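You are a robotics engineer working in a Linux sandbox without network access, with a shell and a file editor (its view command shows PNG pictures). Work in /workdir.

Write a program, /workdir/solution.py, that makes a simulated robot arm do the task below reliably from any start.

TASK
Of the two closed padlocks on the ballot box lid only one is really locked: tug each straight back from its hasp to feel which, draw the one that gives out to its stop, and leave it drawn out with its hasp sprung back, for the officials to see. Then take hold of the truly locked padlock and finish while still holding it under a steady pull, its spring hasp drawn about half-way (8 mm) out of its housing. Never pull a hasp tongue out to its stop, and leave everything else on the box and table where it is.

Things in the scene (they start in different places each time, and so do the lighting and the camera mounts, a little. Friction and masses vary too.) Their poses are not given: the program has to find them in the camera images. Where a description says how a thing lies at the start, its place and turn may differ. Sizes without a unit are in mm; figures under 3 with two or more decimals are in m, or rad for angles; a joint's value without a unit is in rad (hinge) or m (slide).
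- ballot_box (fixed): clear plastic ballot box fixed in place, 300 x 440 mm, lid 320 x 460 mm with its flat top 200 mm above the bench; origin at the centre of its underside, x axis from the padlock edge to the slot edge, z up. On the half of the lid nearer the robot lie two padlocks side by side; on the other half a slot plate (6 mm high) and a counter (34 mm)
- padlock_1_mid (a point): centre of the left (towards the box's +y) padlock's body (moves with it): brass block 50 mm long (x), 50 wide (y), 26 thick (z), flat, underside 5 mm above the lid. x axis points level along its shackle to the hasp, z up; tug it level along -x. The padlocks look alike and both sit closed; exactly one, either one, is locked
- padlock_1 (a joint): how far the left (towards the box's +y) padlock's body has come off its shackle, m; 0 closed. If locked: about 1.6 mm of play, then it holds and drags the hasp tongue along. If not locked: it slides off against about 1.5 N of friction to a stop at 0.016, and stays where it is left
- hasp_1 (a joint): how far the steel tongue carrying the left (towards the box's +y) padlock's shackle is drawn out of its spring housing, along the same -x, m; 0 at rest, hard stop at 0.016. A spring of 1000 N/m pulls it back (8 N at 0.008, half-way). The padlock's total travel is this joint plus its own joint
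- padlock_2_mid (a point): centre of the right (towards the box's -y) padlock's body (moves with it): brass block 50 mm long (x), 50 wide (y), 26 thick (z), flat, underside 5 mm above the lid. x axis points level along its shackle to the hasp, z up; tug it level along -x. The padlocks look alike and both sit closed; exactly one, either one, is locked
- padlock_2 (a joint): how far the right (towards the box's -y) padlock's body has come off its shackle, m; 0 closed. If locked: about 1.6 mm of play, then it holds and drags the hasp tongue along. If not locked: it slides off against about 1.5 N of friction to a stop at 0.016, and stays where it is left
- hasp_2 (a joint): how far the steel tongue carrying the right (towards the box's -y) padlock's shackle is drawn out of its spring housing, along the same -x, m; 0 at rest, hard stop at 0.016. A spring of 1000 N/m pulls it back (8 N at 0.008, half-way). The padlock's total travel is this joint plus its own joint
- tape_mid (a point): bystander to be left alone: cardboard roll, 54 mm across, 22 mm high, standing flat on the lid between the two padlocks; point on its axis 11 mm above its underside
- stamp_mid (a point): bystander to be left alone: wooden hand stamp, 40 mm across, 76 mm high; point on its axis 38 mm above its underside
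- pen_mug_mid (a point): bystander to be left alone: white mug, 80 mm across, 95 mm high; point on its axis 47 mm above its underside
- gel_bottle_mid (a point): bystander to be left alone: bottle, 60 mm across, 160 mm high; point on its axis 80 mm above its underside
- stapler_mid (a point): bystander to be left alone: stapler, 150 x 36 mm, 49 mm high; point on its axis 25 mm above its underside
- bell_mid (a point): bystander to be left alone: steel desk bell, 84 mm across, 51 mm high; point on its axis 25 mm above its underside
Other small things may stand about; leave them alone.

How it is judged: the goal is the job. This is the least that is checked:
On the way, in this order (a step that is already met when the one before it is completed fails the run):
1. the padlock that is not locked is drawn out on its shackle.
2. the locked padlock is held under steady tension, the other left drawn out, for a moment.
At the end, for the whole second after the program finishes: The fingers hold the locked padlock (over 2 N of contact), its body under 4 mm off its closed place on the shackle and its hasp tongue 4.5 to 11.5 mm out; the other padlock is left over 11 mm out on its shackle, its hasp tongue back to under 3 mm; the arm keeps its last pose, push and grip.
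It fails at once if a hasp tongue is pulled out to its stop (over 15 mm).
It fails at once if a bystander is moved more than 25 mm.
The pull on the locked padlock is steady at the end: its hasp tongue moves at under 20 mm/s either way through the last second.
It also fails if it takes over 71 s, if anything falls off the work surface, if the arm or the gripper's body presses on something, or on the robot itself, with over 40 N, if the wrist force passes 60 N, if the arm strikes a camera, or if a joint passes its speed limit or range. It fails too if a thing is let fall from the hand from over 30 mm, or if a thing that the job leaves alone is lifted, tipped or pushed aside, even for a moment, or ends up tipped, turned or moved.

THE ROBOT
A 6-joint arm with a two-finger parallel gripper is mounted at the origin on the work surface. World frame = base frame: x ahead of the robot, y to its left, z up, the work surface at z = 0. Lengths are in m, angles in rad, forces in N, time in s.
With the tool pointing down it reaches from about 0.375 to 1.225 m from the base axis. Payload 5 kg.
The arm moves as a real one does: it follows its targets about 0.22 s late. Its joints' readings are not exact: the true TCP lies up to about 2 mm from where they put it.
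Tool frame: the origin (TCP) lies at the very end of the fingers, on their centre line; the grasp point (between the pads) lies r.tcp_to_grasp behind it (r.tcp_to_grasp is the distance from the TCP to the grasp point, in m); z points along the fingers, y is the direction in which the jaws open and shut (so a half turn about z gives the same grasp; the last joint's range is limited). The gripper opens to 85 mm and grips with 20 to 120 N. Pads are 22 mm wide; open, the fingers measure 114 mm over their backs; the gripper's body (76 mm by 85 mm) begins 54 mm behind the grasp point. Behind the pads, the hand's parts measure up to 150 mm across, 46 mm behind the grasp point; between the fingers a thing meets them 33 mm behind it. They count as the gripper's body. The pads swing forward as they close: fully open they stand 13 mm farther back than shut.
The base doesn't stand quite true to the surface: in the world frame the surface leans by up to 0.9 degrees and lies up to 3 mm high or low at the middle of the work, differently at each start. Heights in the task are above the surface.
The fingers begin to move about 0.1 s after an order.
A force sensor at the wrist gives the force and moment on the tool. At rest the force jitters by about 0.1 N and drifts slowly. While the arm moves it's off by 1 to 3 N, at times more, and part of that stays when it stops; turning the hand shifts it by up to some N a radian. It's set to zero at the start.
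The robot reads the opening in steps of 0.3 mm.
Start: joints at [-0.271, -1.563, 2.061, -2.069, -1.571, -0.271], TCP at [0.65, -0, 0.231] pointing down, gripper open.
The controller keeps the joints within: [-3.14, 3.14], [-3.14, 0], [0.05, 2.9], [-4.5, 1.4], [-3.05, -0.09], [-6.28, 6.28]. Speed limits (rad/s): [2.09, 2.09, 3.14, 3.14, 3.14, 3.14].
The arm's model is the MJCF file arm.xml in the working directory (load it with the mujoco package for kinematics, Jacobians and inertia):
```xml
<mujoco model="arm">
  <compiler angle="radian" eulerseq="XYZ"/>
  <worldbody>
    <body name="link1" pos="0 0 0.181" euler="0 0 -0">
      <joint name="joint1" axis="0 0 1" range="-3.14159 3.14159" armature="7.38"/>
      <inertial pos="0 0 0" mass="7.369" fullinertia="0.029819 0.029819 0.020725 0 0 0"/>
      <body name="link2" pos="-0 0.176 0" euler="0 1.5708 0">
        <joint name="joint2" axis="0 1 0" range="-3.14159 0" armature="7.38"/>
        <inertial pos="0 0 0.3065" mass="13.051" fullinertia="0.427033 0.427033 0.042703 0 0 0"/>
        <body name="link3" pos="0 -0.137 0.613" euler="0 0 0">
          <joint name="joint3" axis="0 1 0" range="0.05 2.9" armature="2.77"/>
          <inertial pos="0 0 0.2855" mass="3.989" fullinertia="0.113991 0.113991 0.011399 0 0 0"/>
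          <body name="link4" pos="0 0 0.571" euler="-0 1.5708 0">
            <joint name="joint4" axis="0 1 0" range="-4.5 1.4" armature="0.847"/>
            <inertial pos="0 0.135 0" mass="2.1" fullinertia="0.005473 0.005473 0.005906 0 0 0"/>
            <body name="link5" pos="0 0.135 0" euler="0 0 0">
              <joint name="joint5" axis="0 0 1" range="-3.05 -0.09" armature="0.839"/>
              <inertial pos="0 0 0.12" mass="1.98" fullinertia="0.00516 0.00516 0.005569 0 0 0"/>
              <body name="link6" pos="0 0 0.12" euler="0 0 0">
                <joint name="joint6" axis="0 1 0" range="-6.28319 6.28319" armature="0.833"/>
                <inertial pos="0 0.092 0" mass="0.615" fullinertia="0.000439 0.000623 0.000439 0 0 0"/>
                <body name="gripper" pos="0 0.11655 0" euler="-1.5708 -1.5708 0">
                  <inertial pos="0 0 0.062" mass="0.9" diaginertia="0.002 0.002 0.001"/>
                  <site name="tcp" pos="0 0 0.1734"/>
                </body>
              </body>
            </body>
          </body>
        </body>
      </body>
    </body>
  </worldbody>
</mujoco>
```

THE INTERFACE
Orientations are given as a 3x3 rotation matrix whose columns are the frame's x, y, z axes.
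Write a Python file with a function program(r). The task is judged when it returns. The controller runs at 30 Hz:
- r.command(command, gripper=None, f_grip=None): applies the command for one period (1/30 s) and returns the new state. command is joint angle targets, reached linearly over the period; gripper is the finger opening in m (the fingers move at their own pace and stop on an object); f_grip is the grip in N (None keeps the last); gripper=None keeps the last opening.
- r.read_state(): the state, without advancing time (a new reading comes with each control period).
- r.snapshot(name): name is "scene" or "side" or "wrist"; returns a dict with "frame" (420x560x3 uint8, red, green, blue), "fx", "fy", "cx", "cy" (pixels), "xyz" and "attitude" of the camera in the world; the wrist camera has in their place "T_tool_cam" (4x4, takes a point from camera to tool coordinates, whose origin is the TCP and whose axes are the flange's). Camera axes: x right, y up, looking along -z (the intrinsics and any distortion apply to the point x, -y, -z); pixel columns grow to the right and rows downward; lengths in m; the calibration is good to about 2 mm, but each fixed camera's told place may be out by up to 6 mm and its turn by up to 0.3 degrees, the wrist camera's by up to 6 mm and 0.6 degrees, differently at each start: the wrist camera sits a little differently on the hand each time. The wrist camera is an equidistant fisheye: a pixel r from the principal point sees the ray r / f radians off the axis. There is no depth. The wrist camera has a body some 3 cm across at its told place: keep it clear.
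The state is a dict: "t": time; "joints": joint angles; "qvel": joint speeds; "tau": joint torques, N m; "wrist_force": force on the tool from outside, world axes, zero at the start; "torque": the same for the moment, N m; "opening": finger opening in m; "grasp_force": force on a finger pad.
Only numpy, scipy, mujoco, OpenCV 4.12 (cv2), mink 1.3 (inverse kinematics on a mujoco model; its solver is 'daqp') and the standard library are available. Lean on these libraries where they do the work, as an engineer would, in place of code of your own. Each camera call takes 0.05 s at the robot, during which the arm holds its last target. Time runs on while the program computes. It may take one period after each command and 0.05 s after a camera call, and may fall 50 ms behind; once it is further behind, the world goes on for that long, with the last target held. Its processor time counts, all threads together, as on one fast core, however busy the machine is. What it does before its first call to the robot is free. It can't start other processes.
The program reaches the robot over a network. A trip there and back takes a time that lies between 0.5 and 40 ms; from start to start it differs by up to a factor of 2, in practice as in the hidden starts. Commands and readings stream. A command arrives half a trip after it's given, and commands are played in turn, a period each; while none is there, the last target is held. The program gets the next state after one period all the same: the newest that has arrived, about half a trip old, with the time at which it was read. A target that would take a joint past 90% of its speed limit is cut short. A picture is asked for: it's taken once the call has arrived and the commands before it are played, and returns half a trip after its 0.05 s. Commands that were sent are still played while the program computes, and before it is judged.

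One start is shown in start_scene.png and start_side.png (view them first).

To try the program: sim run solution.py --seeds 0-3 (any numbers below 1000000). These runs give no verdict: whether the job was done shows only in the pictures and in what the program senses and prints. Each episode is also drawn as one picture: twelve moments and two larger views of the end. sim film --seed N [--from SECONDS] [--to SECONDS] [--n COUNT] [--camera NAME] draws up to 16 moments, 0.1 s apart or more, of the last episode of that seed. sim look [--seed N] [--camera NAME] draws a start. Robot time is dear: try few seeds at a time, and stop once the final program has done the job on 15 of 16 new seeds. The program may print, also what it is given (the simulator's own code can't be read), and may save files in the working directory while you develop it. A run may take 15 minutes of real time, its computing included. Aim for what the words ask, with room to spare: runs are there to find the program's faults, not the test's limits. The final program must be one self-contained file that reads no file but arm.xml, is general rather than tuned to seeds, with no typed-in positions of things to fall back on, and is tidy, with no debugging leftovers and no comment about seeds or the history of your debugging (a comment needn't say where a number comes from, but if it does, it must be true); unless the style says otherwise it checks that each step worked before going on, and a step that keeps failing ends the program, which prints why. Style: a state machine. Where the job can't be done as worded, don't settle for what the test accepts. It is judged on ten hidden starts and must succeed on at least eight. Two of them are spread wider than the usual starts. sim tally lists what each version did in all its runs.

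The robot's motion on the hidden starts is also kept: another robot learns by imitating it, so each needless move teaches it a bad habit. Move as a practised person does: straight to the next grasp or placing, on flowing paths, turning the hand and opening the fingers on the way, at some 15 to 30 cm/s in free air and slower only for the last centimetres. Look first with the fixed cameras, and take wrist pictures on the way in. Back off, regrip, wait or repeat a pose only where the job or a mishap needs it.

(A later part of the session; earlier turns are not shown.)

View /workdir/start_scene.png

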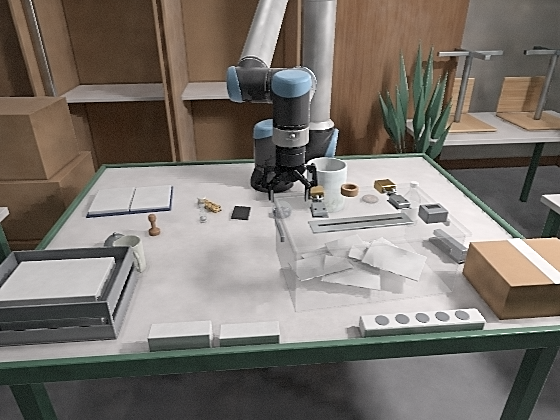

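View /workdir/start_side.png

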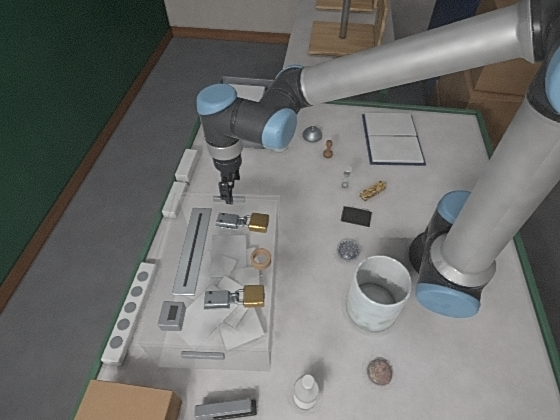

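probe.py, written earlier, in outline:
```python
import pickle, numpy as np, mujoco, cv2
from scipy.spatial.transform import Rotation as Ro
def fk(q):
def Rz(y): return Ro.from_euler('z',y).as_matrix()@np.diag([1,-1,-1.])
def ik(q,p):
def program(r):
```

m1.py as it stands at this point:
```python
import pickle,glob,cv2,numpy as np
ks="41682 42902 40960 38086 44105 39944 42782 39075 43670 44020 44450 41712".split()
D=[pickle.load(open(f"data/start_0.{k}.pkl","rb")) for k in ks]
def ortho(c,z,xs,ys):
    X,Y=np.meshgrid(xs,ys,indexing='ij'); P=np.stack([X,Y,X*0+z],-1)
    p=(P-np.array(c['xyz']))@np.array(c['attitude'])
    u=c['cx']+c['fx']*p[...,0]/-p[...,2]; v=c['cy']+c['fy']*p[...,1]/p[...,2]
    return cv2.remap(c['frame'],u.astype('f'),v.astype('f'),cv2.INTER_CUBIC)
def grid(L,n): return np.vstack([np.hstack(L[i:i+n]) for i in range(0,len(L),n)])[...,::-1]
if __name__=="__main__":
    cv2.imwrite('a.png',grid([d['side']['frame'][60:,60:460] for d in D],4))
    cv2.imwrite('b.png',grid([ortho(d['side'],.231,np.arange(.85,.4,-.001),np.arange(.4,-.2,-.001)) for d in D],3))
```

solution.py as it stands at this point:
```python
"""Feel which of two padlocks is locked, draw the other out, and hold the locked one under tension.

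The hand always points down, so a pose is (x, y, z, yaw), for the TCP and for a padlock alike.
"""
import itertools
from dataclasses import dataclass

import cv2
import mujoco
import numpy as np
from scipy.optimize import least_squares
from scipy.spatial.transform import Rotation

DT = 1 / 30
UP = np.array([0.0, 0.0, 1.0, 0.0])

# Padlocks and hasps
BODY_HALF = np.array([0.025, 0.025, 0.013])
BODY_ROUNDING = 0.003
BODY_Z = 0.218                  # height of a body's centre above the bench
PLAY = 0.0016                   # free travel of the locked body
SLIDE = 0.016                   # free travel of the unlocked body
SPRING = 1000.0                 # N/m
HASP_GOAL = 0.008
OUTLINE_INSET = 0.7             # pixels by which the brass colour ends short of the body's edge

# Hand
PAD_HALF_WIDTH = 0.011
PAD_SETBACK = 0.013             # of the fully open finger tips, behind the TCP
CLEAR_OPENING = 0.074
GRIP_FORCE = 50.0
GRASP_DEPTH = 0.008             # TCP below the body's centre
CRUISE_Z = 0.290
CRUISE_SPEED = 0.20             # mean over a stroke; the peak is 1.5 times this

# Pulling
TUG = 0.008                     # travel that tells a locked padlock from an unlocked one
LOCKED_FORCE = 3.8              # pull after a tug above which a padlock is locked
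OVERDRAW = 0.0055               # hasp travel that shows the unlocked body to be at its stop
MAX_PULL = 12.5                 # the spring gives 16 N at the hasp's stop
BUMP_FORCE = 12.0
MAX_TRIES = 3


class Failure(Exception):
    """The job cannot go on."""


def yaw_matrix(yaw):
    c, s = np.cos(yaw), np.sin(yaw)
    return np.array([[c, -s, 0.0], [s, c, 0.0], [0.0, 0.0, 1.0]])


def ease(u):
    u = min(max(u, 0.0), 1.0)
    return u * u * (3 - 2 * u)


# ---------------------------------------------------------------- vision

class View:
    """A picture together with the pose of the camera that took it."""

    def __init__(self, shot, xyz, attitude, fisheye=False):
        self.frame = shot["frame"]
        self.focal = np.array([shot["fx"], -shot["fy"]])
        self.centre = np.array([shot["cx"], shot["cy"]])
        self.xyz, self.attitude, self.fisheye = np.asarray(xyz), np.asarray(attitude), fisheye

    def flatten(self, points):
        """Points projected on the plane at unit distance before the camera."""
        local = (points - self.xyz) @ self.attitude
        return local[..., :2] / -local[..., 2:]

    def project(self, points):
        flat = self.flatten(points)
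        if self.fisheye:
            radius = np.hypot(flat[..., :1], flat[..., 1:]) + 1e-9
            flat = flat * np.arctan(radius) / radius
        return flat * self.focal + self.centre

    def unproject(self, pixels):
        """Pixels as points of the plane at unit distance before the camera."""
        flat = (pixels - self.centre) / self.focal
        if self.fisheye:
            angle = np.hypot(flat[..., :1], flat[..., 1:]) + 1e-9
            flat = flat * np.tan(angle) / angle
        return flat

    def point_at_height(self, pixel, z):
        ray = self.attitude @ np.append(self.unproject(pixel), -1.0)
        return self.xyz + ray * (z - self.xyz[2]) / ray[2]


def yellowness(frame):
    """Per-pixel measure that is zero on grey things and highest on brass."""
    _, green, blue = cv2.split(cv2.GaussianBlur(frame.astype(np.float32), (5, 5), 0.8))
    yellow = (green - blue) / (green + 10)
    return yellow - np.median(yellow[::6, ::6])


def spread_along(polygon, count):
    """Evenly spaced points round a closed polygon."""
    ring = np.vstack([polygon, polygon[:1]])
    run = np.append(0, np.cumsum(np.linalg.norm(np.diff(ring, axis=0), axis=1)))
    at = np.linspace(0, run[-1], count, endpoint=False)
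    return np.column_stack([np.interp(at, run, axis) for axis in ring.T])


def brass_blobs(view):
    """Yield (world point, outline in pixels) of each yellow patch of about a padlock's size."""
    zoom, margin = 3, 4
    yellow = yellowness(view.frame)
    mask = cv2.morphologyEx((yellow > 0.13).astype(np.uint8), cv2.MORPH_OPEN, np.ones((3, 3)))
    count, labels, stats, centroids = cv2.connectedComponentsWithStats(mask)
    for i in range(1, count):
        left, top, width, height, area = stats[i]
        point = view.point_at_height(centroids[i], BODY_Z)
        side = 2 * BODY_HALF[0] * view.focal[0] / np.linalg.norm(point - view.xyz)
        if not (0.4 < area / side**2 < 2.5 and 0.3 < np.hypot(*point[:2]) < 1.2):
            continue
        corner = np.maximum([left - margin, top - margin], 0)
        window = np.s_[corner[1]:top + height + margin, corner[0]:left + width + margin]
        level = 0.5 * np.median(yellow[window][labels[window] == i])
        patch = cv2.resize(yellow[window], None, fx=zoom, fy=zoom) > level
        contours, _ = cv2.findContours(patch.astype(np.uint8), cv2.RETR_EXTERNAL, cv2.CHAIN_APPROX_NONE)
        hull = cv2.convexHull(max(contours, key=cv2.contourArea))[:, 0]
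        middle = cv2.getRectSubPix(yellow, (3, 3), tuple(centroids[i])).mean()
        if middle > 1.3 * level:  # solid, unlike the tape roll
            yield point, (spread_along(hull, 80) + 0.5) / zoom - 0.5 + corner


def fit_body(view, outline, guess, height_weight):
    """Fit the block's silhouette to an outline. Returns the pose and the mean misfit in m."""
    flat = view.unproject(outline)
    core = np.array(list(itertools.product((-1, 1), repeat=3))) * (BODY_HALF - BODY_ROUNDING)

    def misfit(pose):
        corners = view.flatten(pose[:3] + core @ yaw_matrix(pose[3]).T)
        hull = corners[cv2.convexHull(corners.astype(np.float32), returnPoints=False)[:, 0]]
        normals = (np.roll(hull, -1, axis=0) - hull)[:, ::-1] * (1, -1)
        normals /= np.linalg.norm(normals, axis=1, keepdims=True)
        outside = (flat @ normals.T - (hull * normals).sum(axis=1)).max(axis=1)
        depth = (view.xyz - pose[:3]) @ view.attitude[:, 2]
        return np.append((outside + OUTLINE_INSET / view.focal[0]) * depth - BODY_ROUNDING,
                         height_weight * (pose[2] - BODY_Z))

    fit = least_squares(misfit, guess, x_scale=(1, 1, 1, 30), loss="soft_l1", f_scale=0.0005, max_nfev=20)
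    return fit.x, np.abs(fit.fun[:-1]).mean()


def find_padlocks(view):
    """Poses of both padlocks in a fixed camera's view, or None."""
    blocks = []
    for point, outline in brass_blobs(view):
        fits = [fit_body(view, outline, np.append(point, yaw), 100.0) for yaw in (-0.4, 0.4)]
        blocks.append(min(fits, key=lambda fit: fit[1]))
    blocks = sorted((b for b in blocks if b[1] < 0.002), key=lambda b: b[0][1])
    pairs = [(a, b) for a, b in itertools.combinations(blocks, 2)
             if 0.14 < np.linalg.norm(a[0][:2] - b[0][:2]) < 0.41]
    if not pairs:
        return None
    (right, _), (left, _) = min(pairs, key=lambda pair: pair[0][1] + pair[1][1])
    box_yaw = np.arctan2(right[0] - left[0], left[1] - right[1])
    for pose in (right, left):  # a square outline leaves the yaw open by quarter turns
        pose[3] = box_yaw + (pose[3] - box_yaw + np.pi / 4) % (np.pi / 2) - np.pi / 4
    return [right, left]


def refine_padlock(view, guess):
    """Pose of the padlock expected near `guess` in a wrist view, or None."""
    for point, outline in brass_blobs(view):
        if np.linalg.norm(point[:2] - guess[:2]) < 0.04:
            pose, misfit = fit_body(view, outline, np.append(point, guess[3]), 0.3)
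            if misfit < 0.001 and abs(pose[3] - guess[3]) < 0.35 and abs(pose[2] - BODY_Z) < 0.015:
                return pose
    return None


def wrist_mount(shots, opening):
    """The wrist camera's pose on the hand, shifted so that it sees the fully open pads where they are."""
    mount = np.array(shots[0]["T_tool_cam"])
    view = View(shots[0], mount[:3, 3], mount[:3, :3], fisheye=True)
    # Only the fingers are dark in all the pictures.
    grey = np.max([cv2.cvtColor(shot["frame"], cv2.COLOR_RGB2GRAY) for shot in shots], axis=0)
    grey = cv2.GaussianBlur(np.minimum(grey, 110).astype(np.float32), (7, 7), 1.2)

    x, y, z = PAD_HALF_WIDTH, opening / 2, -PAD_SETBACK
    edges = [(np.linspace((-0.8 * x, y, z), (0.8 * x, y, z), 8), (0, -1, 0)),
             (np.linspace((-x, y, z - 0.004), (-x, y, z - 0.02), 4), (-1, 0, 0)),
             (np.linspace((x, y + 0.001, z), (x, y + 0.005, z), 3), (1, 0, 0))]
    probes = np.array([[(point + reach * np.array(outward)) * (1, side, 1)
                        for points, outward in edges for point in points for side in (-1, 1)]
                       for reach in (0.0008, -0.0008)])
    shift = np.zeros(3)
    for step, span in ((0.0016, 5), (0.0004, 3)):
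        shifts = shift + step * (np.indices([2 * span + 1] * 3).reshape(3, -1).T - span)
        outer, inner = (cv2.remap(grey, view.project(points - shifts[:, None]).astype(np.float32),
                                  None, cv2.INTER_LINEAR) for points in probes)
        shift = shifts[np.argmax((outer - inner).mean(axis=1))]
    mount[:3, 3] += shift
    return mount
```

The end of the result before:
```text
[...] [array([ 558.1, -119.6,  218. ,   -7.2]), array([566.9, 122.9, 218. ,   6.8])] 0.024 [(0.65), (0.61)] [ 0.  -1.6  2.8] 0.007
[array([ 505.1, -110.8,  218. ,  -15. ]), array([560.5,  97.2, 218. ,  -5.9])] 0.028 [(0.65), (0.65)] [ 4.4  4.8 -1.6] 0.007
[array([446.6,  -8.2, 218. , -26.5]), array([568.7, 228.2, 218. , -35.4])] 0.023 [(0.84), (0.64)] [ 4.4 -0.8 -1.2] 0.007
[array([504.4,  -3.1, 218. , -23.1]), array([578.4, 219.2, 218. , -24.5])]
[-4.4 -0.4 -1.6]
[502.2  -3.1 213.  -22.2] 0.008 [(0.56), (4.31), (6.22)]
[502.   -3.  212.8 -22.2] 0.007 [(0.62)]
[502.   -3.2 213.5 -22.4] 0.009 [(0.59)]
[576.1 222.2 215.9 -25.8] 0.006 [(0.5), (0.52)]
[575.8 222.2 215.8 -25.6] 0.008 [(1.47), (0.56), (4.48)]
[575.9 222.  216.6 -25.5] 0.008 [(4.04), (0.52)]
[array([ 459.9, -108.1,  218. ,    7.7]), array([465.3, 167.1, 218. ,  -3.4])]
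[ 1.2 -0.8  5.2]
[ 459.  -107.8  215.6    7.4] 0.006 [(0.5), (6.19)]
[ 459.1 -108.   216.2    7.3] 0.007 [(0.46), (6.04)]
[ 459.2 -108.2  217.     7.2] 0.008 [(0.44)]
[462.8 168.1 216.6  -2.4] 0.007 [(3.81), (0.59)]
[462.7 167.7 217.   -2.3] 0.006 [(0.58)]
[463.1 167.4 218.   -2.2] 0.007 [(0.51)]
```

```bash
cd /workdir; python - <<'E'
s=open('solution.py').read()
s=s.replace("TUG = 0.008                     # travel that tells a locked padlock from an unlocked one\nLOCKED_FORCE = 3.8 ","TUG = PLAY + HASP_GOAL          # travel that tells a locked padlock from an unlocked one\nLOCKED_FORCE = 4.5 ")
s=s.replace("misfit < 0.001 and","misfit < 0.0015 and")
s+='''

# ---------------------------------------------------------------- motion

class Arm:
    """Moves the hand by summing smooth strokes; strokes that overlap blend into one flowing path."""

    def __init__(self, robot):
        self.model = mujoco.MjModel.from_xml_path("arm.xml")
        self.data = mujoco.MjData(self.model)
        self.site = self.data.site("tcp")
        self.robot = robot
        self.state = robot.read_state()
        self.joints = np.array(self.state["joints"])
        self.goal = self.pose()
        self.strokes = []
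        self.clock = 0.0
        self.opening = None
        self.forces = deque([self.state["wrist_force"]], maxlen=4)

    def forward(self, joints):
        self.data.qpos[:] = joints
        mujoco.mj_kinematics(self.model, self.data)
        return self.site.xpos.copy(), self.site.xmat.reshape(3, 3).copy()

    def inverse(self, pose):
        joints, jacobian = self.joints.copy(), np.zeros((6, 6))
        wanted = yaw_matrix(pose[3]) * (1, -1, -1)
        for _ in range(2):
            position, attitude = self.forward(joints)
            mujoco.mj_comPos(self.model, self.data)
            mujoco.mj_jacSite(self.model, self.data, jacobian[:3], jacobian[3:], self.site.id)
            turn = Rotation.from_matrix(wanted @ attitude.T).as_rotvec()
            joints += np.linalg.solve(jacobian, np.append(pose[:3] - position, turn))
        return joints

    def pose(self):
        position, attitude = self.forward(self.state["joints"])
        return np.append(position, np.arctan2(attitude[1, 0], attitude[0, 0]))

    def force(self):
        return np.mean(self.forces, axis=0)

    def stroke(self, delta, duration, delay=0.0):
        self.goal = self.goal + delta
        self.strokes.append((delta, self.clock + delay, duration))

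    def halt(self):
        self.goal, self.strokes = self.pose(), []

    def tick(self):
        self.clock += DT
        self.strokes = [s for s in self.strokes if self.clock < s[1] + s[2]]
        to_go = sum(delta * (1 - ease((self.clock - start) / duration)) for delta, start, duration in self.strokes)
        self.joints = self.inverse(self.goal - to_go)
        self.state = self.robot.command(self.joints, gripper=self.opening, f_grip=GRIP_FORCE)
        self.forces.append(self.state["wrist_force"])

    def periods(self, duration):
        """Run for a time, yielding after each control period."""
        for _ in range(round(duration / DT)):
            self.tick()
            yield

    def run(self, duration, until=lambda: False):
        """Run for a time; returns whether `until` cut it short."""
        return any(until() for _ in self.periods(duration))


# ---------------------------------------------------------------- the job

@dataclass
class Padlock:
    name: str
    closed: np.ndarray          # pose of the body when closed
    out: float = 0.0            # how far the body lies drawn out
    measured: bool = False      # by the wrist camera
    locked: bool = False
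    approaches: int = 0

    @property
    def back(self):
        return np.array([-np.cos(self.closed[3]), -np.sin(self.closed[3]), 0.0, 0.0])

    @property
    def pose(self):
        return self.closed + self.out * self.back

    @property
    def drawn(self):
        return self.out > SLIDE - 0.003


class Job:
    """State machine: each state is a method that returns the next state, or None at the end."""

    def __init__(self, robot):
        self.robot = robot
        self.arm = Arm(robot)
        self.lock = self.other = None
        self.first_wrist_shot = self.mount = None
        self.force_zero = self.grip_pose = None
        self.looks = 0

    def run(self):
        state = self.look
        while state:
            state = state()

    # States

    def look(self):
        """Find both padlocks with the side camera and choose the nearer."""
        self.looks += 1
        shot = self.robot.snapshot("side")
        poses = find_padlocks(View(shot, shot["xyz"], shot["attitude"]))
        if poses is None:
            if self.looks == MAX_TRIES:
                raise Failure("the side camera does not show two padlocks")
            return self.clear_view
        self.first_wrist_shot = self.robot.snapshot("wrist")
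        self.lock, self.other = sorted(map(Padlock, ("right", "left"), poses),
                                       key=lambda lock: np.linalg.norm((lock.pose - self.arm.goal)[:2]))
        return self.approach

    def clear_view(self):
        """Lift the hand, which may be hiding a padlock."""
        self.arm.stroke(0.10 * UP, 0.6)
        self.arm.run(0.6 + LAG)
        return self.look

    def approach(self):
        """Rise, cross and come down round the padlock in one arc, corrected by a wrist picture."""
        arm, lock = self.arm, self.lock
        lock.approaches += 1
        if lock.approaches > MAX_TRIES + 1:
            raise Failure(f"too many tries at the {lock.name} padlock")
        across = (lock.pose - arm.goal) * (1, 1, 0, 1)
        duration = max(np.linalg.norm(across[:2]) / CRUISE_SPEED, abs(across[3]), 0.8)
        rise = CRUISE_Z - arm.goal[2]
        delay = 0.25 if arm.goal[2] < BODY_Z + 0.005 else 0.1
        arm.stroke(rise * UP, 0.55 if rise > 0 else duration)
        arm.stroke(across, duration, delay)
        arm.run(delay + duration - 0.15)
        arm.stroke((lock.pose[2] - GRASP_DEPTH - CRUISE_Z + FINAL_DROP) * UP, 0.75)
        arm.stroke(-FINAL_DROP * UP, 0.6, 0.4)
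        arm.run(0.15)

        if not self.measure():
            arm.halt()
            return self.retry("not seen by the wrist camera")
        arm.stroke(lock.pose - GRASP_DEPTH * UP - arm.goal, 0.4)
        arm.opening = CLEAR_OPENING
        self.force_zero = arm.force()
        if arm.run(0.85, until=lambda: np.linalg.norm(self.load()) > BUMP_FORCE):
            arm.halt()
            return self.retry("the fingers met something on the way down")
        return self.grip

    def grip(self):
        """Close the fingers on the sides of the body."""
        arm = self.arm
        arm.run(0.1)
        arm.opening = 2 * BODY_HALF[1] - 0.01
        arm.run(0.13)
        self.force_zero = arm.force()
        self.grip_pose = arm.goal.copy()
        if not arm.run(1.5, until=self.holding):
            self.let_go()
            return self.retry("the fingers did not close on it")
        arm.run(0.1)
        return self.tug

    def tug(self):
        """Pull far enough to feel the hasp spring, if the padlock is locked."""
        lock = self.lock
        if not self.pull_to(TUG):
            return self.abandon("the tug jammed or lost its grip")
        lock.locked = self.pull() > LOCKED_FORCE
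        print(f"{lock.name} padlock {'holds' if lock.locked else 'gives'} ({self.pull():.1f} N)")
        if self.other.drawn:
            return self.hold if lock.locked else self.abandon("it gives, but so did the other")
        return self.put_back if lock.locked else self.draw_out

    def put_back(self):
        """Let the locked padlock's hasp close gently, and turn to the other padlock."""
        self.pull_to(0.0005)
        self.let_go()
        self.lock, self.other = self.other, self.lock
        return self.approach

    def draw_out(self):
        """Slide the body out until the rising pull shows that it is at its stop."""
        sliding = self.pull()
        if not self.pull_to(SLIDE + OVERDRAW):
            return self.abandon("the draw jammed or lost its grip")
        if self.pull() < sliding + STOP_FORCE:
            self.pull_to(SLIDE + 1.5 * OVERDRAW)
        return self.leave_out

    def leave_out(self):
        """Ease the hasp home before letting go, lest its snap jerk the body back in; then check."""
        lock = self.lock
        self.pull_to(SLIDE + 0.0005)
        self.let_go()
        lock.out = SLIDE
        if not (self.measure() and lock.drawn):
            return self.retry("not seen to stay drawn out")
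        print(f"{lock.name} padlock left {1000 * lock.out:.1f} mm out")
        self.lock, self.other = self.other, self.lock
        return self.approach

    def hold(self):
        """Check that the hasp is about half-way out, and trim the pull if it is not."""
        for _ in range(MAX_TRIES):
            short = HASP_GOAL - self.pull() / SPRING
            if abs(short) < 0.002 and self.holding():
                print(f"holding the {self.lock.name} padlock at {self.pull():.1f} N")
                return None
            self.pull_to(np.clip(self.travel() + short / 2, TUG - 0.003, TUG + 0.003))
        return self.abandon("the pull does not settle at half-way")

    # Shared steps

    def retry(self, reason):
        print(f"{self.lock.name} padlock: {reason}")
        return self.approach

    def abandon(self, reason):
        """Take the tension off, let go and start on this padlock again."""
        self.pull_to(self.lock.out, guarded=False)
        self.let_go()
        return self.retry(reason)

    def measure(self):
        """Update the current padlock from a wrist picture; returns whether it was seen."""
        lock = self.lock
        shot = self.robot.snapshot("wrist")
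        state = self.robot.read_state()
        if self.mount is None:
            self.mount = wrist_mount([self.first_wrist_shot, shot], state["opening"])
        position, attitude = self.arm.forward(state["joints"] - PICTURE_AGE * state["qvel"])
        view = View(shot, position + attitude @ self.mount[:3, 3], attitude @ self.mount[:3, :3], fisheye=True)
        pose = refine_padlock(view, lock.pose)
        if pose is None:
            return False
        if lock.measured:
            lock.out = max((pose - lock.closed) @ lock.back, 0.0)
        elif not self.other.measured:  # the side camera errs alike on both padlocks
            self.other.closed[:3] += (pose - lock.closed)[:3]
        lock.closed = pose - lock.out * lock.back
        lock.measured = True
        return True

    def load(self):
        """Force on the hand in the padlock's axes."""
        return (self.arm.force() - self.force_zero) @ yaw_matrix(self.lock.closed[3])

    def pull(self):
        return self.load()[0]

    def travel(self):
        """How far from its closed place the held body is being drawn."""
        return self.lock.out + (self.arm.goal - self.grip_pose) @ self.lock.back

    def holding(self):
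        state = self.arm.state
        return abs(state["opening"] - 2 * BODY_HALF[1]) < 0.005 and state["grasp_force"] > 0.3 * GRIP_FORCE

    def pull_to(self, travel, guarded=True):
        """Move the held body along its slide, yielding across it. False if it jams or the grip is lost."""
        arm, lock = self.arm, self.lock
        distance = travel - self.travel()
        duration = 0.2 + abs(distance) / PULL_SPEED
        arm.stroke(distance * lock.back, duration)
        for _ in arm.periods(duration + (SETTLE if distance > 0 else LAG)):
            load = self.load()
            if guarded and (load[0] > MAX_PULL or not self.holding()):
                arm.halt()
                return False
            excess = (load - np.clip(load, -2.0, 2.0)) * (0, 1, 1)
            arm.goal[:3] += yaw_matrix(lock.closed[3]) @ excess * YIELD_RATE * DT
        return True

    def let_go(self):
        arm = self.arm
        arm.opening = CLEAR_OPENING
        if not arm.run(1.5, until=lambda: arm.state["opening"] > 2 * BODY_HALF[1] + 0.012):
            raise Failure("the fingers do not open")


def program(r):
    cv2.setNumThreads(1)
    try:
        Job(r).run()
    except Failure as failure:
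        print(f"stopped: {failure}")
'''
s=s.replace("import itertools\n","import itertools\nfrom collections import deque\n")
s=s.replace("DT = 1 / 30\n","DT = 1 / 30\nLAG = 0.22                      # of the arm behind its targets\nSETTLE = 0.35                   # from the end of a pull until its force can be read\nPICTURE_AGE = 0.04              # of a picture, against the joint reading that follows it\n")
s=s.replace("CRUISE_Z = ","FINAL_DROP = 0.015              # slow last part of a descent\nCRUISE_Z = ")
s=s.replace("MAX_PULL =","STOP_FORCE = 2.0                # least rise of the pull over that travel\nPULL_SPEED = 0.03\nYIELD_RATE = 6e-5               # m/s per N of force across the slide\nMAX_PULL =")
open('solution.py','w').write(s)
E
cat > devtail.py <<'E'

import pickle as _pk
_program=program
def program(r):
    log=[];pics=[];cur={'s':''};views=[]
    class W:
        def command(s,q,**k):
            st=r.command(q,**k);j=cur['j'];log.append((cur['s'],q.copy(),st,None if j.force_zero is None else j.load()));return st
        def read_state(s): return r.read_state()
        def snapshot(s,n):
            a=r.read_state();d=r.snapshot(n);pics.append((cur['s'],n,d,a,r.read_state()));return d
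    def run(self):
        cur['j']=self;state=self.look
        while state:
            cur['s']=state.__name__;state=state()
    Job.run=run
    w=W()
    try:
        _program(w);j=cur['j'];cur['s']='end';print('done at',r.read_state()['t'])
        j.arm.run(.5);w.snapshot('wrist')
    finally:
        j=cur['j'];k="%.5f"%pics[0][2]['xyz'][0];print('key',k)
        _pk.dump(dict(log=log,pics=pics,mount=j.mount,locks=[l and vars(l) for l in(j.lock,j.other)]),open(f'data/run_{k}.pkl','wb'))
E
cat > show.py <<'E'
import sys,pickle,numpy as np
from probe import fk
np.set_printoptions(suppress=True,precision=1,linewidth=160,floatmode='fixed')
o=pickle.load(open(f'data/run_{sys.argv[1]}.pkl','rb'))
for i,(n,q,s,l) in enumerate(o['log']):
    if i%(5 if n=='approach' else 2)==0: print('%5.2f'%s['t'],n[:5],fk(q)[0]*1e3,(fk(s['joints'])[0]-fk(q)[0])*1e3,l,'%.2f %.1f %.0f'%(s['torque'][2],s['opening']*1e3,s['grasp_force']))
E
cat solution.py devtail.py > dev.py; sim run dev.py --seeds 0-1; python show.py 0.41682
```

```text
seed 0: stopped at 7.22 s: the force at the wrist passed 60 N (7.22 s)
  peaks (forces smoothed over 0.04 s; joint_speed as a share of its limit): {'wrist_N': 60.18, 'joint_speed': 0.27}
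  printed:
    right padlock holds (7.1 N)
    key 0.41682
seed 1: ran (21.5 s)
  peaks (forces smoothed over 0.04 s; joint_speed as a share of its limit): {'wrist_N': 24.2, 'joint_speed': 0.21}
  printed:
    right padlock gives (1.7 N)
    right padlock: not seen to stay drawn out
    right padlock gives (-1.3 N)
    right padlock: not seen to stay drawn out
    right padlock gives (-1.9 N)
    right padlock: not seen to stay drawn out
    right padlock gives (-1.7 N)
    right padlock: not seen to stay drawn out
    stopped: too many tries at the right padlock
    done at 19.625
    key 0.42902
seed 0 drawn, picture: /workdir/pics/film_16_0.png
seed 1 drawn, picture: /workdir/pics/film_16_1.png
2 run
 0.17 appro [650.0  -0.0 232.0] [ 0.0  0.0 -0.6] None -0.01 85.5 0
 0.34 appro [645.0  -4.3 249.0] [  4.9   4.2 -16.4] None 0.00 85.5 0
 0.51 appro [619.6 -26.0 274.8] [ 25.9  22.2 -30.7] None 0.00 85.5 0
 0.68 appro [583.2 -57.2 289.8] [ 44.3  37.0 -24.4] None 0.01 85.5 0
 0.84 appro [547.6 -87.5 290.0] [49.4 40.5 -7.3] None -0.00 85.5 0
 1.01 appro [ 525.0 -106.9  288.6] [38.0 30.8  0.1] None 0.02 85.5 0
 1.26 appro [ 522.0 -110.4  274.7] [ 8.1  7.1 12.1] [-0.2 -0.2  0.1] 0.01 85.5 0
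 1.43 appro [ 521.5 -114.2  252.7] [ 2.8  5.5 25.4] [-0.7  0.3  0.1] 0.01 74.0 0
 1.59 appro [ 521.2 -115.9  229.9] [ 1.2  3.3 30.5] [-0.2  0.3  0.2] 0.02 74.0 0
 1.76 appro [ 521.2 -115.9  214.3] [ 0.5  0.9 24.8] [ 0.2  0.1 -0.1] 0.03 74.0 0
 1.93 appro [ 521.2 -115.9  209.0] [ 0.2  0.2 12.9] [ 0.2 -0.2 -0.6] 0.03 74.0 0
 2.06 grip [ 521.2 -115.9  207.9] [0.0 0.1 6.1] [ 0.5  0.1 -0.8] 0.02 74.0 0
 2.12 grip [ 521.2 -115.9  207.9] [-0.0  0.1  3.7] [ 0.2  0.2 -0.8] 0.01 74.0 0
 2.19 grip [ 521.2 -115.9  207.9] [-0.0  0.1  2.2] [-0.2  0.2 -0.9] 0.03 74.0 0
 2.26 grip [ 521.2 -115.9  207.9] [-0.0  0.0  1.2] [-0.4  0.3 -0.8] 0.02 73.4 0
 2.33 grip [ 521.2 -115.9  207.9] [-0.0  0.0  0.7] [-0.0  0.0  0.1] 0.03 64.8 0
 2.39 grip [ 521.2 -115.9  207.9] [-0.0  0.0  0.4] [0.1 0.1 0.2] 0.02 55.1 0
 2.46 grip [ 521.2 -115.9  207.9] [-0.2  0.4  0.3] [-2.3  5.0  3.5] -0.14 49.1 56
 2.52 grip [ 521.2 -115.9  207.9] [-0.1  0.4  0.4] [-7.8 12.5 13.4] -0.17 49.1 56
 2.59 tug [ 521.1 -115.9  207.9] [-0.0  0.4  0.4] [-10.7  14.7  19.4] -0.17 49.1 56
 2.66 tug [ 520.3 -116.1  208.0] [0.8 0.6 0.3] [-10.6  14.4  18.8] -0.18 49.1 56
 2.73 tug [ 518.9 -116.4  208.1] [2.1 0.9 0.2] [-10.4  14.5  18.9] -0.17 49.1 56
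 2.79 tug [ 517.2 -116.8  208.1] [3.6 1.3 0.2] [-8.0 14.4 17.8] -0.23 49.1 55
 2.86 tug [ 515.5 -117.2  208.2] [4.8 1.6 0.2] [-2.5 13.7 14.8] -0.24 49.1 55
 2.92 tug [ 513.8 -117.6  208.2] [5.4 1.7 0.2] [ 1.3 12.7 12.5] -0.26 49.1 55
 2.99 tug [ 512.5 -117.9  208.3] [5.3 1.7 0.2] [ 2.0 12.1 11.6] -0.27 49.1 55
 3.06 tug [ 511.9 -118.1  208.3] [4.6 1.5 0.2] [ 2.5 11.5 10.8] -0.29 49.1 55
 3.12 tug [ 511.8 -118.1  208.3] [3.3 1.1 0.2] [ 3.6 11.1  9.6] -0.31 49.1 55
 3.19 tug [ 511.8 -118.0  208.4] [2.2 0.9 0.2] [ 5.0 10.7  8.1] -0.34 49.1 54
 3.26 tug [ 511.8 -118.0  208.4] [1.5 0.7 0.2] [5.8 9.8 7.1] -0.34 49.1 54
 3.33 tug [ 511.8 -118.0  208.4] [1.0 0.6 0.2] [6.5 9.3 6.6] -0.35 49.1 54
 3.39 tug [ 511.8 -117.9  208.4] [0.8 0.5 0.2] [6.9 8.9 5.9] -0.37 49.1 54
 3.46 put_b [ 511.9 -117.9  208.4] [0.5 0.4 0.2] [7.1 8.4 5.4] -0.37 49.1 54
 3.52 put_b [ 512.7 -117.6  208.4] [-0.4  0.1  0.2] [7.1 8.2 5.1] -0.39 49.1 54
 3.59 put_b [ 514.0 -117.3  208.5] [-1.7 -0.2  0.2] [7.2 7.9 4.7] -0.39 49.1 54
 3.66 put_b [ 515.7 -116.8  208.5] [-3.0 -0.5  0.2] [7.0 7.6 4.4] -0.39 49.1 54
 3.73 put_b [ 517.4 -116.3  208.5] [-4.1 -0.8  0.2] [6.6 7.5 4.3] -0.39 49.1 54
 3.79 put_b [ 519.0 -115.9  208.5] [-4.6 -1.0  0.2] [5.8 7.4 4.5] -0.39 49.1 54
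 3.86 put_b [ 520.1 -115.5  208.5] [-4.5 -1.0  0.2] [4.9 7.0 4.8] -0.41 49.1 54
 3.92 put_b [ 520.6 -115.4  208.5] [-3.7 -0.8  0.1] [3.7 6.6 5.2] -0.42 49.1 54
 3.99 put_b [ 520.5 -115.4  208.5] [-2.4 -0.5  0.1] [2.4 6.6 5.5] -0.41 49.1 54
 4.06 put_b [ 520.5 -115.4  208.5] [-1.5 -0.3  0.1] [1.2 6.6 6.1] -0.43 49.1 54
 4.12 put_b [ 520.5 -115.3  208.6] [-0.9 -0.1  0.1] [0.1 6.4 6.6] -0.43 49.1 54
 4.19 put_b [ 520.5 -115.3  208.6] [-0.5 -0.0  0.1] [-0.9  5.8  6.9] -0.44 49.1 54
 4.26 put_b [ 520.5 -115.3  208.6] [-0.3  0.0  0.1] [-1.3  5.4  6.9] -0.45 49.1 54
 4.33 put_b [ 520.5 -115.3  208.6] [-0.2  0.1  0.0] [-0.7  5.3  5.7] 0.02 53.9 0
 4.39 put_b [ 520.5 -115.3  208.6] [-0.1 -0.0  0.0] [0.0 2.5 2.5] 0.02 63.3 0
 4.42 appro [ 520.5 -115.3  209.4] [-0.1 -0.0 -0.9] [0.3 1.2 0.9] 0.03 68.1 0
 4.59 appro [ 520.5 -115.3  233.0] [ -0.1   0.1 -22.7] [ 0.3  0.0 -0.2] 0.03 74.0 0
 4.76 appro [ 519.6 -109.4  268.9] [  0.9  -5.9 -42.7] [ 0.1 -0.7 -0.7] 0.02 74.0 0
 4.92 appro [515.5 -83.5 289.8] [  4.8 -27.1 -34.4] [ 0.2 -1.2 -0.3] 0.03 74.0 0
 5.09 appro [509.0 -43.2 290.0] [  8.5 -48.1 -11.1] [ 0.4 -1.7  1.1] 0.02 74.0 0
 5.26 appro [501.4   4.6 290.0] [ 10.8 -61.8  -2.7] [-0.8 -1.9  0.3] 0.02 74.0 0
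 5.42 appro [493.7  53.2 290.0] [ 11.9 -66.6  -0.6] [ 0.1 -0.6  0.0] 0.02 74.0 0
 5.59 appro [486.9  95.7 290.0] [ 11.3 -62.2  -0.1] [-0.3 -0.6  1.5] 0.02 74.0 0
 5.76 appro [482.2 125.5 290.0] [  9.0 -48.3   0.0] [ 0.5 -0.2  1.2] 0.03 74.0 0
 6.01 appro [480.5 136.0 281.5] [  2.8 -14.2   6.6] [0.0 0.0 0.0] 0.02 74.0 0
 6.17 appro [480.5 141.9 261.5] [ 0.9 -9.4 21.2] [-0.0  1.2 -0.1] 0.02 74.0 0
 6.34 appro [480.5 147.9 238.1] [ 0.4 -8.6 29.7] [-0.9  0.3  0.1] 0.02 74.0 0
 6.51 appro [480.5 148.1 217.8] [ 0.4 -3.1 29.2] [-0.1  0.6 -0.4] 0.02 74.0 0
 6.67 appro [480.5 148.1 209.6] [ 0.2 -0.8 17.2] [-0.4  0.3 -0.7] 0.03 74.0 0
 6.84 appro [480.5 148.1 206.8] [ 0.0 -0.2  7.7] [ 0.1  0.3 -0.8] 0.03 74.0 0
 6.88 grip [480.5 148.1 206.8] [ 0.0 -0.2  6.2] [-0.2  0.3 -0.9] 0.03 74.0 0
 6.94 grip [480.5 148.1 206.8] [-0.0 -0.1  3.8] [-0.0  0.4 -0.6] 0.02 74.0 0
 7.01 grip [480.5 148.1 206.8] [-0.0 -0.1  2.2] [-0.1  0.7 -0.3] 0.01 74.0 0
 7.08 grip [480.5 148.1 206.8] [-0.0 -0.0  1.3] [-0.1  0.4 -0.5] 0.03 73.4 0
 7.14 grip [480.5 148.1 206.8] [-0.0 -0.0  0.7] [-0.0  0.1 -0.1] 0.02 64.8 0
 7.21 grip [480.5 148.1 206.8] [ 0.6 -1.6  1.3] [-4.7 -7.0  6.0] -1.36 55.1 27
```

```bash
cd /workdir; cat > t3.py <<'E'
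import sys
from m1 import *
from solution import *
from probe import fk
np.set_printoptions(suppress=True,precision=1,linewidth=160)
U=np.array([1e3,1e3,1e3,57.3]);L=[]
for k in sys.argv[1:]:
    o=pickle.load(open(f'data/run_{k}.pkl','rb'));m=o['mount'];print(k,(m-o['pics'][1][2]['T_tool_cam'])[:3,3]*1e3)
    for n,c,s,a,b in o['pics'][2:]:
        p,R=fk(b['joints']);v=View(s,p+R@m[:3,3],R@m[:3,:3],True);im=s['frame'].copy()
        vel=(fk(b['joints']+.01*b['qvel'])[0]-p)*1e5
        print(n,a['t'],b['t'],'tcp',p*1e3,'v',vel,end=' ')
        for pt,ol in brass_blobs(v):
            if np.linalg.norm(pt[:2]-p[:2])<.06:
                x,e=fit_body(v,ol,np.append(pt,np.arctan2(R[1,0],R[0,0])),.3);print(x*U,round(e*1e3,2),end='')
            for u in ol: cv2.circle(im,tuple(u.round().astype(int).tolist()),1,(255,0,0))
        print();L.append(im)
L=L[:12]
while len(L)%3:L.append(L[0]*0)
cv2.imwrite('a.png',grid(L,3))
E
python t3.py 0.41682 0.42902; python show.py 0.42902 | sed -n 14,75p
```

View /workdir/a.png

```text
0.41682 [ 3.6 -1.2  3.6]
approach 1.075 1.1583 tcp [539.  -96.1 288.8] v [-120.   -96.1  -18.6] [ 516.6 -120.   215.2   15.5] 0.52
approach 5.8917 5.975 tcp [484.1 117.9 288.9] v [-23.4 125.9 -21.3] [479.6 153.2 214.   14.8] 0.24
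0.42902 [2.4 4.8 2.4]
approach 0.9917 1.0583 tcp [548.1   7.6 288.7] v [-146.    12.6  -13.7] [516.3  10.  211.1   4.2] 0.45
leave_out 5.0583 5.125 tcp [505.7   8.  204.1] v [ 0.6  0.3 -0.3] [509.7   8.2 214.6   3. ] 0.54
approach 6.1583 6.225 tcp [509.1   8.3 288.7] v [  4.8   0.5 -16.4] [509.3   8.9 210.5   3.7] 0.56
leave_out 9.8917 9.9583 tcp [505.7   8.1 203.5] v [-0.  -0.  -0.3] [509.8   8.2 214.5   3.4] 0.53
approach 10.9917 11.0583 tcp [509.2   8.2 288.7] v [  4.1   0.1 -17.1] [509.5   8.9 210.9   3.6] 0.52
leave_out 14.725 14.7917 tcp [505.7   8.1 203.9] v [ 0.8 -0.5  0.4] [509.8   8.2 214.6   3.1] 0.53
approach 15.825 15.8917 tcp [509.2   8.3 288.7] v [  4.3  -0.  -17.2] [509.4   8.9 210.7   3.7] 0.53
leave_out 19.5583 19.625 tcp [505.7   8.1 203.7] v [ 0.4  0.  -0.7] [509.8   8.2 214.5   3.2] 0.54
end 20.125 20.1917 tcp [505.7   8.1 203.7] v [-0.2 -0.5 -0.4] [509.8   8.2 214.5   3.2] 0.53
 2.09 grip [522.2   9.6 203.6] [-0.0  0.0  2.0] [ 0.4  0.3 -0.2] 0.00 74.0 0
 2.16 grip [522.2   9.6 203.6] [-0.0  0.0  1.2] [ 0.4  0.2 -0.3] 0.00 72.5 0
 2.23 grip [522.2   9.6 203.6] [-0.0  0.0  0.7] [ 0.1  0.0 -0.1] 0.01 63.6 0
 2.29 grip [522.2   9.6 203.6] [-0.0  0.0  0.4] [ 0.2  0.1 -0.0] 0.01 53.9 0
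 2.36 grip [522.2   9.6 203.6] [ 0.1 -0.9  0.7] [-4.3 -6.2  4.7] -0.29 49.4 56
 2.42 grip [522.2   9.6 203.6] [ 0.1 -0.9  0.7] [-11.8 -12.2  12.0] -0.32 49.4 56
 2.49 tug [521.7   9.6 203.6] [ 0.5 -0.8  0.7] [-14.7 -11.8  14.8] -0.29 49.4 56
 2.56 tug [520.6   9.5 203.6] [ 1.6 -0.7  0.6] [-14.8 -11.6  15.1] -0.29 49.4 56
 2.62 tug [519.0   9.3 203.7] [ 3.1 -0.6  0.6] [-13.7 -11.3  14.7] -0.27 49.4 55
 2.69 tug [517.2   9.2 203.7] [ 4.7 -0.4  0.7] [ -8.7 -11.2  12.0] -0.24 49.4 55
 2.76 tug [515.4   9.0 203.8] [ 5.6 -0.3  0.7] [ -2.0 -11.0   7.8] -0.22 49.4 55
 2.83 tug [513.9   8.9 203.8] [ 5.8 -0.3  0.7] [  0.9 -10.6   5.7] -0.21 49.4 55
 2.89 tug [512.9   8.7 203.8] [ 5.4 -0.3  0.7] [ 1.4 -9.9  5.4] -0.21 49.4 55
 2.96 tug [512.6   8.7 203.8] [ 4.2 -0.3  0.7] [ 1.3 -9.2  5.4] -0.20 49.4 55
 3.02 tug [512.6   8.7 203.8] [ 2.9 -0.4  0.7] [ 0.9 -8.8  5.5] -0.17 49.4 54
 3.09 tug [512.6   8.6 203.8] [ 2.0 -0.4  0.7] [ 1.1 -8.4  5.6] -0.16 49.4 54
 3.16 tug [512.6   8.6 203.8] [ 1.4 -0.4  0.7] [ 1.3 -7.9  5.6] -0.16 49.4 54
 3.23 tug [512.6   8.6 203.9] [ 1.1 -0.4  0.7] [ 1.4 -7.4  5.4] -0.16 49.4 54
 3.29 tug [512.6   8.6 203.9] [ 0.9 -0.4  0.7] [ 1.6 -7.1  5.4] -0.14 49.4 54
 3.36 draw_ [512.2   8.5 203.9] [ 1.2 -0.4  0.7] [ 1.6 -6.7  5.4] -0.15 49.4 54
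 3.42 draw_ [511.1   8.4 203.9] [ 2.2 -0.3  0.7] [ 1.4 -6.5  5.4] -0.13 49.4 54
 3.49 draw_ [509.5   8.3 203.9] [ 3.5 -0.2  0.6] [ 1.4 -6.2  5.4] -0.12 49.4 54
 3.56 draw_ [507.6   8.2 203.9] [ 4.7 -0.1  0.6] [ 1.6 -5.9  5.3] -0.10 49.4 54
 3.62 draw_ [505.6   8.0 203.9] [ 5.7 -0.0  0.6] [ 1.8 -5.5  5.0] -0.09 49.4 54
 3.69 draw_ [503.8   7.9 203.9] [6.3 0.0 0.6] [ 1.9 -5.1  4.8] -0.08 49.4 54
 3.76 draw_ [502.2   7.7 204.0] [6.2 0.1 0.6] [ 1.9 -4.7  4.7] -0.07 49.4 54
 3.83 draw_ [501.1   7.7 204.0] [5.6 0.0 0.6] [ 1.9 -4.0  4.7] -0.06 49.4 54
 3.89 draw_ [500.7   7.6 204.0] [ 4.4 -0.0  0.6] [ 1.8 -3.3  4.7] -0.04 49.4 54
 3.96 draw_ [500.7   7.6 204.0] [ 3.1 -0.1  0.6] [ 1.4 -3.0  4.9] -0.02 49.4 54
 4.03 draw_ [500.7   7.6 204.0] [ 2.1 -0.2  0.6] [ 1.8 -2.8  5.0] -0.03 49.4 54
 4.09 draw_ [500.7   7.6 204.0] [ 1.5 -0.2  0.6] [ 2.8 -2.5  4.6] -0.01 49.4 54
 4.16 draw_ [500.7   7.6 204.0] [ 1.2 -0.2  0.6] [ 3.5 -2.3  4.1] -0.01 49.4 54
 4.22 draw_ [500.7   7.6 204.0] [ 0.9 -0.2  0.6] [ 4.1 -2.2  3.9] -0.00 49.4 54
 4.29 leave [501.2   7.6 204.0] [ 0.4 -0.3  0.6] [ 4.4 -2.2  3.7] -0.02 49.4 54
 4.36 leave [502.2   7.7 204.0] [-0.7 -0.3  0.6] [ 4.5 -2.2  3.6] -0.01 49.4 54
 4.42 leave [503.6   7.8 204.0] [-1.9 -0.4  0.6] [ 4.3 -2.0  3.6] -0.01 49.4 54
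 4.49 leave [504.8   7.9 204.1] [-2.6 -0.4  0.6] [ 4.0 -2.1  3.7] -0.01 49.4 54
 4.56 leave [505.6   8.0 204.1] [-2.6 -0.4  0.6] [ 3.7 -1.9  3.9] -0.00 49.4 54
 4.62 leave [505.7   8.0 204.1] [-1.9 -0.4  0.5] [ 3.0 -1.9  4.2] -0.01 49.4 54
 4.69 leave [505.7   8.0 204.1] [-1.0 -0.4  0.5] [ 2.2 -2.2  4.6] -0.04 49.4 54
 4.76 leave [505.7   8.0 204.1] [-0.5 -0.3  0.5] [ 1.5 -2.3  4.9] -0.02 49.4 54
 4.83 leave [505.7   8.0 204.1] [-0.1 -0.3  0.5] [ 0.8 -2.3  5.2] -0.01 49.4 54
 4.89 leave [505.7   8.0 204.1] [ 0.1 -0.3  0.5] [ 0.5 -2.2  5.5] -0.04 49.4 54
 4.96 leave [505.7   8.0 204.1] [ 0.2 -0.3  0.5] [ 0.3 -2.3  5.5] 0.01 50.6 0
 5.03 leave [505.7   8.0 204.1] [-0.0 -0.1  0.1] [ 0.1 -1.5  3.3] 0.01 60.1 0
 5.29 appro [505.7   8.0 223.0] [ -0.1   0.0 -17.9] [0.0 0.1 0.4] 0.01 74.0 0
 5.46 appro [505.9   8.0 260.5] [ -0.2  -0.0 -41.5] [-0.3 -0.4 -1.0] 0.01 74.0 0
 5.62 appro [506.6   8.1 288.0] [ -0.3  -0.3 -39.4] [ 0.7  0.1 -0.0] -0.00 74.0 0
 5.79 appro [507.8   8.2 290.0] [ -0.6  -0.4 -14.3] [-0.0  0.1  0.6] 0.00 74.0 0
 5.96 appro [509.0   8.3 290.0] [-1.2 -0.3 -3.7] [-0.3  0.1  0.7] 0.01 74.0 0
 6.12 appro [509.6   8.4 286.7] [-1.0 -0.2  2.4] [-0.3 -0.2  0.5] 0.01 74.0 0
 6.36 appro [509.5   8.5 269.3] [-0.0 -0.1 16.1] [-0.4  0.2 -0.1] 0.01 74.0 0
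 6.53 appro [509.2   8.7 244.9] [ 0.5 -0.3 28.3] [0.1 0.0 0.4] 0.01 74.0 0
 6.69 appro [509.1   8.8 221.4] [ 0.5 -0.3 31.1] [-0.1 -0.0  0.2] 0.01 74.0 0
 6.86 appro [509.1   8.8 208.2] [ 0.3 -0.1 21.9] [-0.3 -0.3 -0.4] 0.02 74.0 0
 7.03 appro [509.1   8.8 203.7] [ 0.1 -0.0 10.7] [-0.3  0.1 -0.6] 0.00 74.0 0
 7.16 grip [509.1   8.8 203.2] [-0.0 -0.0  4.6] [-0.2 -0.1 -0.4] 0.01 74.0 0
 7.22 grip [509.1   8.8 203.2] [-0.0  0.0  2.7] [-0.5  0.3 -0.3] -0.02 74.0 0
 7.29 grip [509.1   8.8 203.2] [-0.0  0.0  1.6] [-0.4 -0.0 -0.5] 0.01 74.0 0
 7.36 grip [509.1   8.8 203.2] [-0.0  0.0  0.9] [0.0 0.0 0.0] -0.00 68.4 0
 7.42 grip [509.1   8.8 203.2] [-0.0 -0.0  0.5] [-0.1  0.0  0.3] 0.01 58.6 0
 7.49 grip [509.1   8.8 203.2] [ 0.1 -0.2  0.4] [-0.1  0.1  0.5] -0.31 49.1 57
```

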